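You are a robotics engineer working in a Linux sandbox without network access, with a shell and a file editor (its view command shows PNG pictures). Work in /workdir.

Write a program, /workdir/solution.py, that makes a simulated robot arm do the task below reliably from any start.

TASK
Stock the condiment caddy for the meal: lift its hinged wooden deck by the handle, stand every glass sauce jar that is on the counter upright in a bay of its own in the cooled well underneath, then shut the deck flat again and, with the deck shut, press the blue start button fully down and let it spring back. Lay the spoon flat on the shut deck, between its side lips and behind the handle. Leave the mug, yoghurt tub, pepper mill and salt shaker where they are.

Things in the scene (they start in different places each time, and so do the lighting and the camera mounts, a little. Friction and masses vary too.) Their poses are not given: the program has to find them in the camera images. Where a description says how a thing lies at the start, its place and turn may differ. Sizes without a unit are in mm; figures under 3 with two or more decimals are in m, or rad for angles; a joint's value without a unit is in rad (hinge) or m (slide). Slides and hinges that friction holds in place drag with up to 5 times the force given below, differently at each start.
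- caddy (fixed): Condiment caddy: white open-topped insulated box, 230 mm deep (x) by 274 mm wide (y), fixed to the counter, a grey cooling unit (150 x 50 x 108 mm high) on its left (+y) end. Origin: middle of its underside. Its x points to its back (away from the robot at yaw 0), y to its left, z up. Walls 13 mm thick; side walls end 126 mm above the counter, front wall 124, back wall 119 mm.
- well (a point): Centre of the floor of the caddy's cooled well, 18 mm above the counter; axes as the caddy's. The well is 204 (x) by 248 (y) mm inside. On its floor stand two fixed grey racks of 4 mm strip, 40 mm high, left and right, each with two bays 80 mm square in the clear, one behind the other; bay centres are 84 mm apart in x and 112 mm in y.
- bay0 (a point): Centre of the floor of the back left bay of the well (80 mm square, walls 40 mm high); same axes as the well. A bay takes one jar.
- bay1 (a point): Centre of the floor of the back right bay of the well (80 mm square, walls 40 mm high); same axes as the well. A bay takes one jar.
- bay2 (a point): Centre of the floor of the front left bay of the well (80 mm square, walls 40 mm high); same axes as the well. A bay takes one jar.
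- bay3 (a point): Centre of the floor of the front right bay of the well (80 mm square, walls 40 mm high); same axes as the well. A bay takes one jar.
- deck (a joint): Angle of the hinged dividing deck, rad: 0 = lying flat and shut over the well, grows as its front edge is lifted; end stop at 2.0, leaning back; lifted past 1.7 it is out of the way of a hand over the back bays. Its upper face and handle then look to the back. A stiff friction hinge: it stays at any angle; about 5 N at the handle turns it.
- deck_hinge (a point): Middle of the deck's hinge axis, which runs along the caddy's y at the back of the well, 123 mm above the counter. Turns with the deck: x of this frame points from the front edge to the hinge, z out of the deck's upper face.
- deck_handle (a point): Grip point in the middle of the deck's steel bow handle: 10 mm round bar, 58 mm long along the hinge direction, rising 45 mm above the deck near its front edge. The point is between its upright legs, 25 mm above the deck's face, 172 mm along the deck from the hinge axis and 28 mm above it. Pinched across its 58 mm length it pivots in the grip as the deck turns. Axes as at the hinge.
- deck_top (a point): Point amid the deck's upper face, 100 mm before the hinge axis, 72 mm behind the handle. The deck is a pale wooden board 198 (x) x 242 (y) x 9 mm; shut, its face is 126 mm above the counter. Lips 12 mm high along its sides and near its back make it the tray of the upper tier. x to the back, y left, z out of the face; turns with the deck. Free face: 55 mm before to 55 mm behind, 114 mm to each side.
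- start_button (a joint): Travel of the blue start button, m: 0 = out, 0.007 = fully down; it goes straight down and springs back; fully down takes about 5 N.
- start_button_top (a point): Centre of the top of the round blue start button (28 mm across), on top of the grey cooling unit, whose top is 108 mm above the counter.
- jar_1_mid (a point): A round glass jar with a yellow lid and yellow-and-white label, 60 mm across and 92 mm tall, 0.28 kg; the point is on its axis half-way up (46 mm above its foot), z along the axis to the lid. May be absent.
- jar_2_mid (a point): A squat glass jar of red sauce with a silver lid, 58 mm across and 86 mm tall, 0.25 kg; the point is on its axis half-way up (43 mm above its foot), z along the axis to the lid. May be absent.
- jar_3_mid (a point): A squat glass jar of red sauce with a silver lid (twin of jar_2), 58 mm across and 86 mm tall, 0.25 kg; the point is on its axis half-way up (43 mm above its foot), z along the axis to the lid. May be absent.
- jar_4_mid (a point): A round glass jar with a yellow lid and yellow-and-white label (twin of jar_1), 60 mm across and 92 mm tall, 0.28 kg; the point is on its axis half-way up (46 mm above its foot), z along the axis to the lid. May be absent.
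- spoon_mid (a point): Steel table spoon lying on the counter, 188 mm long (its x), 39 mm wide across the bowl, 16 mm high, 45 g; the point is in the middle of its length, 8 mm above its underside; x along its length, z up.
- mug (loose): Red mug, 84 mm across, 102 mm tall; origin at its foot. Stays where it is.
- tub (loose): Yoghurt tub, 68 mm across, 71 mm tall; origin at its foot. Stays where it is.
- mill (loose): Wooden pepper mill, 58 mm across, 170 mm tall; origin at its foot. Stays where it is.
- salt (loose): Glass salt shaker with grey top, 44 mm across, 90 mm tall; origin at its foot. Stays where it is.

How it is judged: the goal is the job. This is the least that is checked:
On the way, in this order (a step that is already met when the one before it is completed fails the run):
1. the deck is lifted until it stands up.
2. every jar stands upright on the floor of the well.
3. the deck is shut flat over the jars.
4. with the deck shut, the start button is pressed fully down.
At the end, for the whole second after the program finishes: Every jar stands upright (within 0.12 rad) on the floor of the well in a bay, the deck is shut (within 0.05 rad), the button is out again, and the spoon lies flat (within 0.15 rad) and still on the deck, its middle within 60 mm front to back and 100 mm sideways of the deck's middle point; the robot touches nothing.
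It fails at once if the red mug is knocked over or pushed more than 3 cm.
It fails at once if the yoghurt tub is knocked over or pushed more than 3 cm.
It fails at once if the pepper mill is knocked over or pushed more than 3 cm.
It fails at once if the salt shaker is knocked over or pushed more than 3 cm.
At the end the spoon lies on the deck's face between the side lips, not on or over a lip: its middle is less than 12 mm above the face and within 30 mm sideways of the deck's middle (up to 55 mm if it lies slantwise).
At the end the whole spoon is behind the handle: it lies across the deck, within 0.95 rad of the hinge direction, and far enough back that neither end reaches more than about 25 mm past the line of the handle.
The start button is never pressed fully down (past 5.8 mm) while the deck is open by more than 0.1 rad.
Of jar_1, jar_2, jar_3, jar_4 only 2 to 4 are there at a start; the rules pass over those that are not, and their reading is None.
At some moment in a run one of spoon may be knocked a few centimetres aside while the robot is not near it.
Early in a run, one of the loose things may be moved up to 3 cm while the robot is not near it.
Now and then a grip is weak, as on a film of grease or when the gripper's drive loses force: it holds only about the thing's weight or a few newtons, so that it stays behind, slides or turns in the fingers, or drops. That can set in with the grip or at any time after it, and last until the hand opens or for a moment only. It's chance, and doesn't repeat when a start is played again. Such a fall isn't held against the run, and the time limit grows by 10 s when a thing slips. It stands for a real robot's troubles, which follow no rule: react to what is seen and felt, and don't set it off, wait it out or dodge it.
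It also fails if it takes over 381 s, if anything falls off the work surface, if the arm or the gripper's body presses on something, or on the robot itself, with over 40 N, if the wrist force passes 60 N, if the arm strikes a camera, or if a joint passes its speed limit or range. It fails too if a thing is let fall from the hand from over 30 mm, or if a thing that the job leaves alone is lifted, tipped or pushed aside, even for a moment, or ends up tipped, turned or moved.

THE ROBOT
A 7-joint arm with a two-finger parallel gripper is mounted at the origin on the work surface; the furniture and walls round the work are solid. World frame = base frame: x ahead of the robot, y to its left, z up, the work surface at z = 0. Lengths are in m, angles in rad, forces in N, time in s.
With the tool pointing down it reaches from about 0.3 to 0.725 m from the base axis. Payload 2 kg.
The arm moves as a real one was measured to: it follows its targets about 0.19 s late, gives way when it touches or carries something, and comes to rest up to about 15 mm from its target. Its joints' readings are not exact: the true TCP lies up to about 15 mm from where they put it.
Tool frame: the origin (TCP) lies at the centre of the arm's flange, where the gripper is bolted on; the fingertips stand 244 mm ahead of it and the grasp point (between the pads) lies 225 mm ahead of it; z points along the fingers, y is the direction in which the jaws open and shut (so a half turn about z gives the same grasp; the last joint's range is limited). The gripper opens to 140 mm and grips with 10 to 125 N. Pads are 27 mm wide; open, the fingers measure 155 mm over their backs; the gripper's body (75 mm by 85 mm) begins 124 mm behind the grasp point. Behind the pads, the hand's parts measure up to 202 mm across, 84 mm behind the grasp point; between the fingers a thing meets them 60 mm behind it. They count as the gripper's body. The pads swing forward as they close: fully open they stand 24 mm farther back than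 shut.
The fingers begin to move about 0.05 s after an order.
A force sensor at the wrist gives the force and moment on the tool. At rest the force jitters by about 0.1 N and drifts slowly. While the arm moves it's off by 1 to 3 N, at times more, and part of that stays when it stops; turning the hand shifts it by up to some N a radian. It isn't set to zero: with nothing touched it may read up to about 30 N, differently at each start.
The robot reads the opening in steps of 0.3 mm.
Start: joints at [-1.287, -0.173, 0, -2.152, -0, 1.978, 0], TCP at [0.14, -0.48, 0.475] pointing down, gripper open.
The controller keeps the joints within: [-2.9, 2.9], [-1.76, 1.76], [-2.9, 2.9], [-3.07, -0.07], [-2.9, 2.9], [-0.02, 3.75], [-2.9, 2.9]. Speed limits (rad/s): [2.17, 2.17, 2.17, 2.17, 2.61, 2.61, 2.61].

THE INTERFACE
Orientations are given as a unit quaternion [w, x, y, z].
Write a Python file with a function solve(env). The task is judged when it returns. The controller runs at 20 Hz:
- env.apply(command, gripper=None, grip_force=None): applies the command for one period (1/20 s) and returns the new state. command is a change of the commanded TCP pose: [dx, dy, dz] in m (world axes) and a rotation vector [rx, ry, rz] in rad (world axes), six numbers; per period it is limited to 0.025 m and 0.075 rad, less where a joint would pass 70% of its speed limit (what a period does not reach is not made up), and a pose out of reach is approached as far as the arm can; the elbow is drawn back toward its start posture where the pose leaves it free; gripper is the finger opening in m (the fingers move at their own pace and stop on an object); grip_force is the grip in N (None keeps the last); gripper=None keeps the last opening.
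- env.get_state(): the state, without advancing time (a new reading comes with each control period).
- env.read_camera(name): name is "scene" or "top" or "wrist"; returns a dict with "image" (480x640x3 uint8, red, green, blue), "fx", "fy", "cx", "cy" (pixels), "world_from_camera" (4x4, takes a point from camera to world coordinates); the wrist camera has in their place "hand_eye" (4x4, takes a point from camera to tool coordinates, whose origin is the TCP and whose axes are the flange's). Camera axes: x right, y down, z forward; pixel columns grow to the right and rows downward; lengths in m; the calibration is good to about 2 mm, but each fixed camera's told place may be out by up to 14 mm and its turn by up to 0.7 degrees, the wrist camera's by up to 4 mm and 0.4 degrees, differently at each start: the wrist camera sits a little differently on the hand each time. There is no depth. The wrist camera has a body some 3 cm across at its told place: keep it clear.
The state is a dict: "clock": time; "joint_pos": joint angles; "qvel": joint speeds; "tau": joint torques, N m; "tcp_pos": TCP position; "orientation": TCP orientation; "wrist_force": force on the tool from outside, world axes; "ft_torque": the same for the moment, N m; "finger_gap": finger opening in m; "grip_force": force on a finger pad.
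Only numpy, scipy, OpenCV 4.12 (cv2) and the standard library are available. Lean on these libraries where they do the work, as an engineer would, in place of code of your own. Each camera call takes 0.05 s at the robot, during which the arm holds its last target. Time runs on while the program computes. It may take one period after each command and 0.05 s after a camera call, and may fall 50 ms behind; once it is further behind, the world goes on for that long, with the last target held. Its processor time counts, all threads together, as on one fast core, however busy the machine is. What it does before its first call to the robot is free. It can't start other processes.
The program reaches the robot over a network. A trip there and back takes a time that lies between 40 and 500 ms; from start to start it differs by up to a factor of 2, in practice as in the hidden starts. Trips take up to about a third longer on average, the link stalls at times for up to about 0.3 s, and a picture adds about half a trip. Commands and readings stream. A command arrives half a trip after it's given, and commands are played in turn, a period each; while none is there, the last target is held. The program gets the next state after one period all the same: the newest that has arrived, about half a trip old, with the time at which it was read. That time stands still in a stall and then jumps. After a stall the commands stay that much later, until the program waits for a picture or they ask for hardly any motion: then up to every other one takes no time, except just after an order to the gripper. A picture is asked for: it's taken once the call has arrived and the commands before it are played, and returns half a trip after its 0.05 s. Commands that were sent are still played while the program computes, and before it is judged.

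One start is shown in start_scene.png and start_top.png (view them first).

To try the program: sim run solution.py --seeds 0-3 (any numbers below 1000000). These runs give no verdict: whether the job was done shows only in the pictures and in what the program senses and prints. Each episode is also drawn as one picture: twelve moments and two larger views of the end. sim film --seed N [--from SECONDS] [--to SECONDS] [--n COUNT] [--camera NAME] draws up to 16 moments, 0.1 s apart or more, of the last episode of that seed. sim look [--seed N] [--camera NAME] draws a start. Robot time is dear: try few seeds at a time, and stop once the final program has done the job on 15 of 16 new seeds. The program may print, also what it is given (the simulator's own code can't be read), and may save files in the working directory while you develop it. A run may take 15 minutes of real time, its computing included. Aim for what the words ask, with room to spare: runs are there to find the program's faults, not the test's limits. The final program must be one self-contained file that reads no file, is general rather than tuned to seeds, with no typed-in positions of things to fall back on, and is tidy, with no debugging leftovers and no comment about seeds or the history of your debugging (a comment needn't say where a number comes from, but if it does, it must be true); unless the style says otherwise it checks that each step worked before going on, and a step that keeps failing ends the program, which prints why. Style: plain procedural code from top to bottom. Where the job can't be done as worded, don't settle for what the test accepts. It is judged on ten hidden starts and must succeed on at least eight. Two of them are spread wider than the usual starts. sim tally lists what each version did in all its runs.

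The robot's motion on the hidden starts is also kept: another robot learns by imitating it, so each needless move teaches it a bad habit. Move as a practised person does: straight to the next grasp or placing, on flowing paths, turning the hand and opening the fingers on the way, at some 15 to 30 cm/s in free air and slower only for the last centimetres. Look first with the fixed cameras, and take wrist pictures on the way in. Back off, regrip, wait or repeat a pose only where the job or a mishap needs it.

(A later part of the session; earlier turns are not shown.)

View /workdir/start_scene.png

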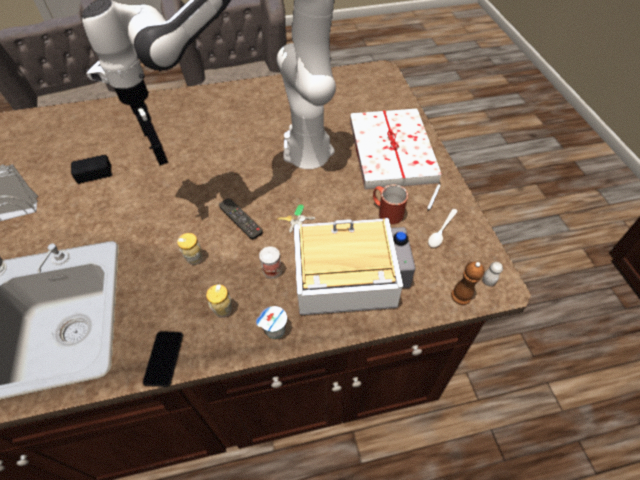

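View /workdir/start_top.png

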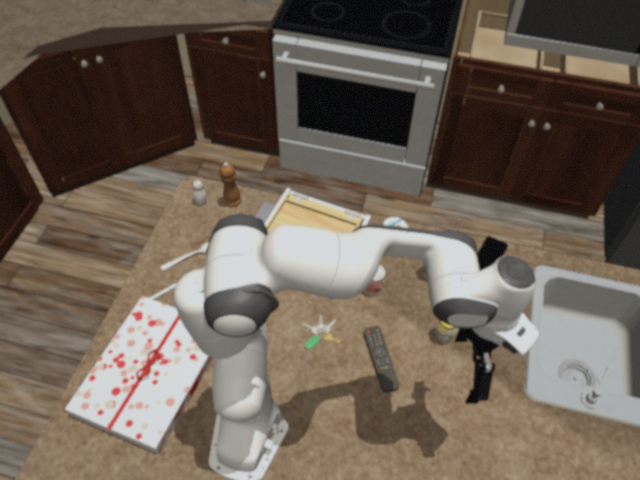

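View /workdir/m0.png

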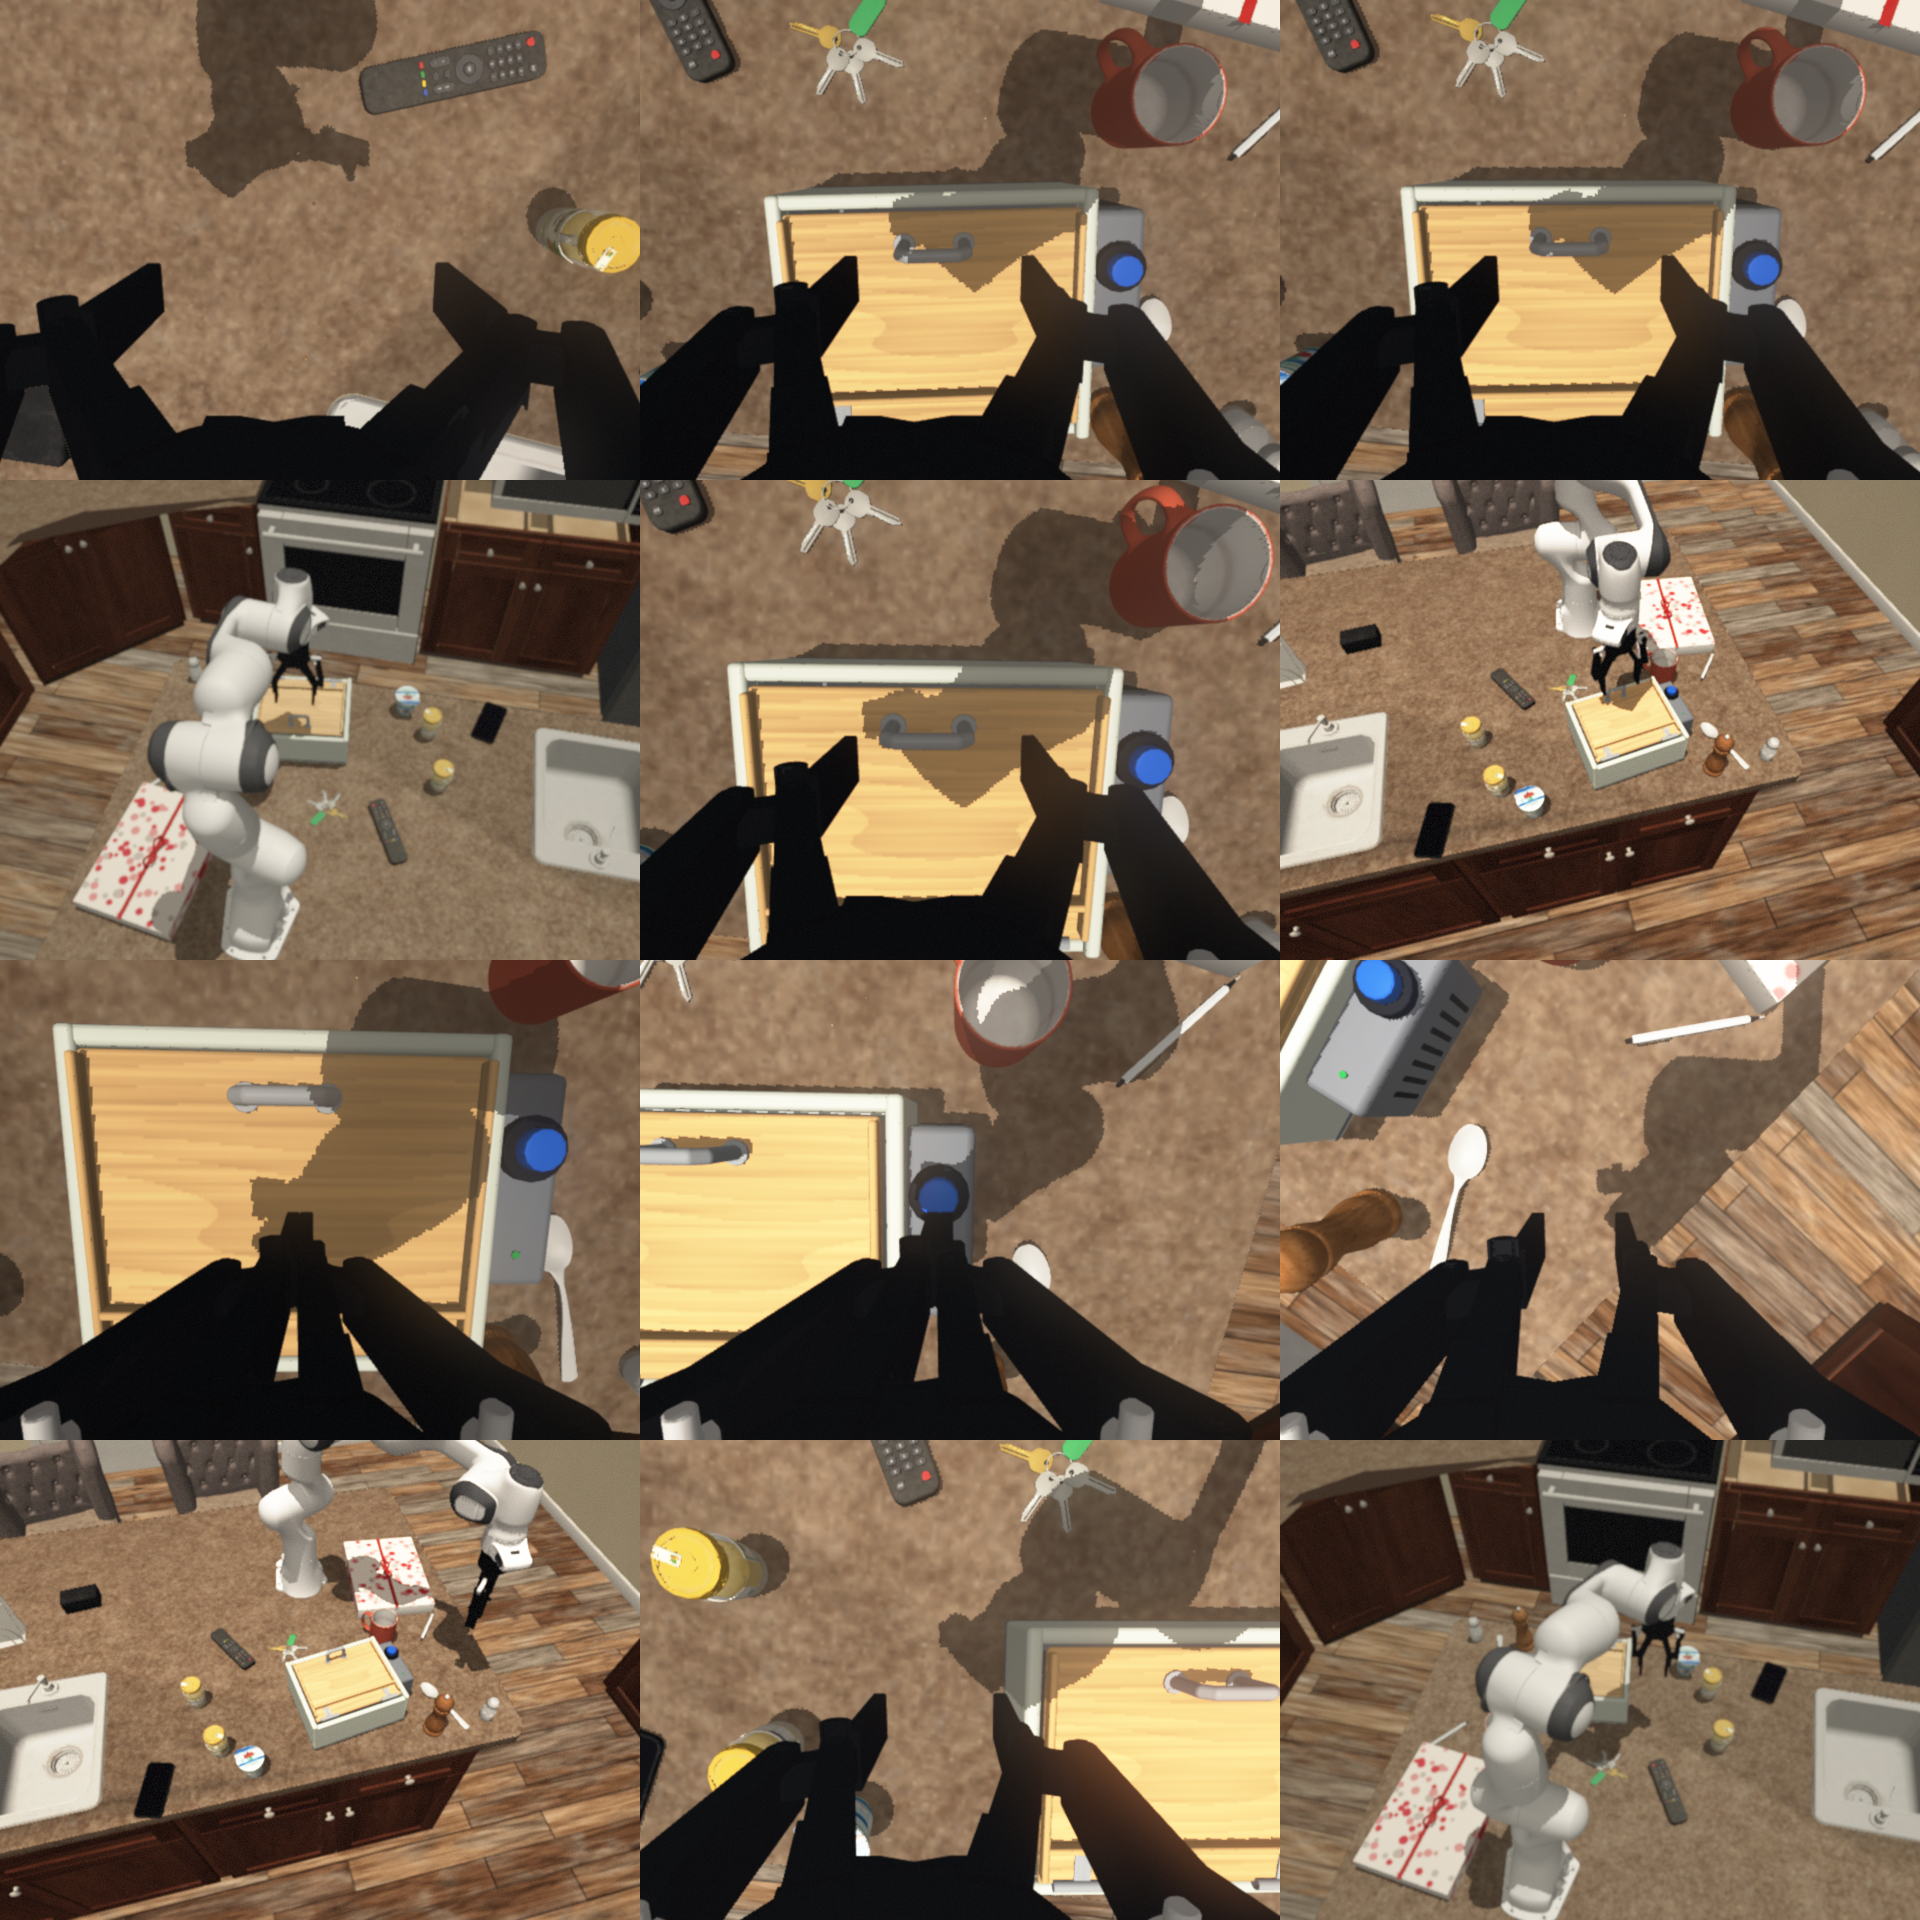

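```bash
cd /workdir; cat > t4.py <<'E'
import pickle,cv2,numpy as np
from scipy.spatial.transform import Rotation as Rot
from scipy.optimize import least_squares
np.set_printoptions(precision=1,suppress=True,linewidth=200)
def T(c):
    if 'hand_eye' not in c: return c['world_from_camera']
    s=c['s'];w,x,y,z=s['orientation'];M=np.eye(4);M[:3,:3]=Rot.from_quat([x,y,z,w]).as_matrix();M[:3,3]=s['tcp_pos'];return M@c['hand_eye']
def rect(c,z,o,yaw,h,r):
    X,Y=np.meshgrid(np.arange(-h,h,r),np.arange(-h,h,r),indexing='ij')
    P=np.stack([X,Y,X*0+z],-1)@Rot.from_euler('z',yaw).as_matrix().T+o
    M=np.linalg.inv(T(c));P=P@M[:3,:3].T+M[:3,3]
    return cv2.remap(c['image'][...,::-1].copy(),(c['fx']*P[...,0]/P[...,2]+c['cx']).astype('f4'),(c['fy']*P[...,1]/P[...,2]+c['cy']).astype('f4'),cv2.INTER_CUBIC)
out=[]
for k,f in enumerate(('d/ex0.5456.pkl','d/ex0.5262.pkl')):
    log,pics,o,yaw=pickle.load(open(f,'rb'))
    out.append(np.hstack([rect(pics[7],0.126,o,yaw,0.2,0.0005),rect(pics[9],0.008,np.array([.55,.27,0]),0,0.2,0.0005)]))
    t=np.array([l[2]['clock'] for l in log]);P=np.array([l[0] for l in log]);M=np.array([l[2]['tcp_pos'] for l in log])
    ok=np.ones(len(t),bool);ok[150:195]=0
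    best=[]
    for tau in (0.03,0.06,0.09,0.12,0.15,0.2):
      for D in np.arange(0.15,0.5,0.02):
        tt=np.arange(0,t[-1],0.01);U=np.stack([np.interp(tt-D,t,P[:,i]) for i in range(3)],1)
        from scipy.signal import lfilter
        a=np.exp(-0.01/tau);F=lfilter([1-a],[1,-a],U-U[0],axis=0)+U[0]
        E=M-np.stack([np.interp(t,tt,F[:,i]) for i in range(3)],1)
        best.append((np.sqrt((E[ok]**2).sum(1).mean())*1e3,tau,D))
    print(sorted(best)[:4])
cv2.imwrite('m.png',np.vstack(out))
log,pics,o,yaw=pickle.load(open('d/ex0.5456.pkl','rb'))
g=lambda im:(255*(im/255.)**0.5).astype('u1')
cv2.imwrite('m2.png',np.vstack([cv2.resize(g(pics[1]['image'][230:400,100:500,::-1]),None,fx=4,fy=4),cv2.resize(pics[9]['image'][0:170,0:400,::-1],None,fx=4,fy=4)]))
E
python3 t4.py
```

View /workdir/m.png

View /workdir/m2.png

```text
[(np.float64(7.861121795216695), 0.06, np.float64(0.3699999999999999)), (np.float64(7.952866039820243), 0.03, np.float64(0.3899999999999999)), (np.float64(7.956323440749686), 0.09, np.float64(0.3299999999999999)), (np.float64(7.989225533810804), 0.12, np.float64(0.30999999999999994))]
[(np.float64(9.67141656681855), 0.09, np.float64(0.34999999999999987)), (np.float64(9.734647936603617), 0.12, np.float64(0.3299999999999999)), (np.float64(9.767942319205213), 0.15, np.float64(0.2899999999999999)), (np.float64(9.781652885558541), 0.03, np.float64(0.4099999999999999))]
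```

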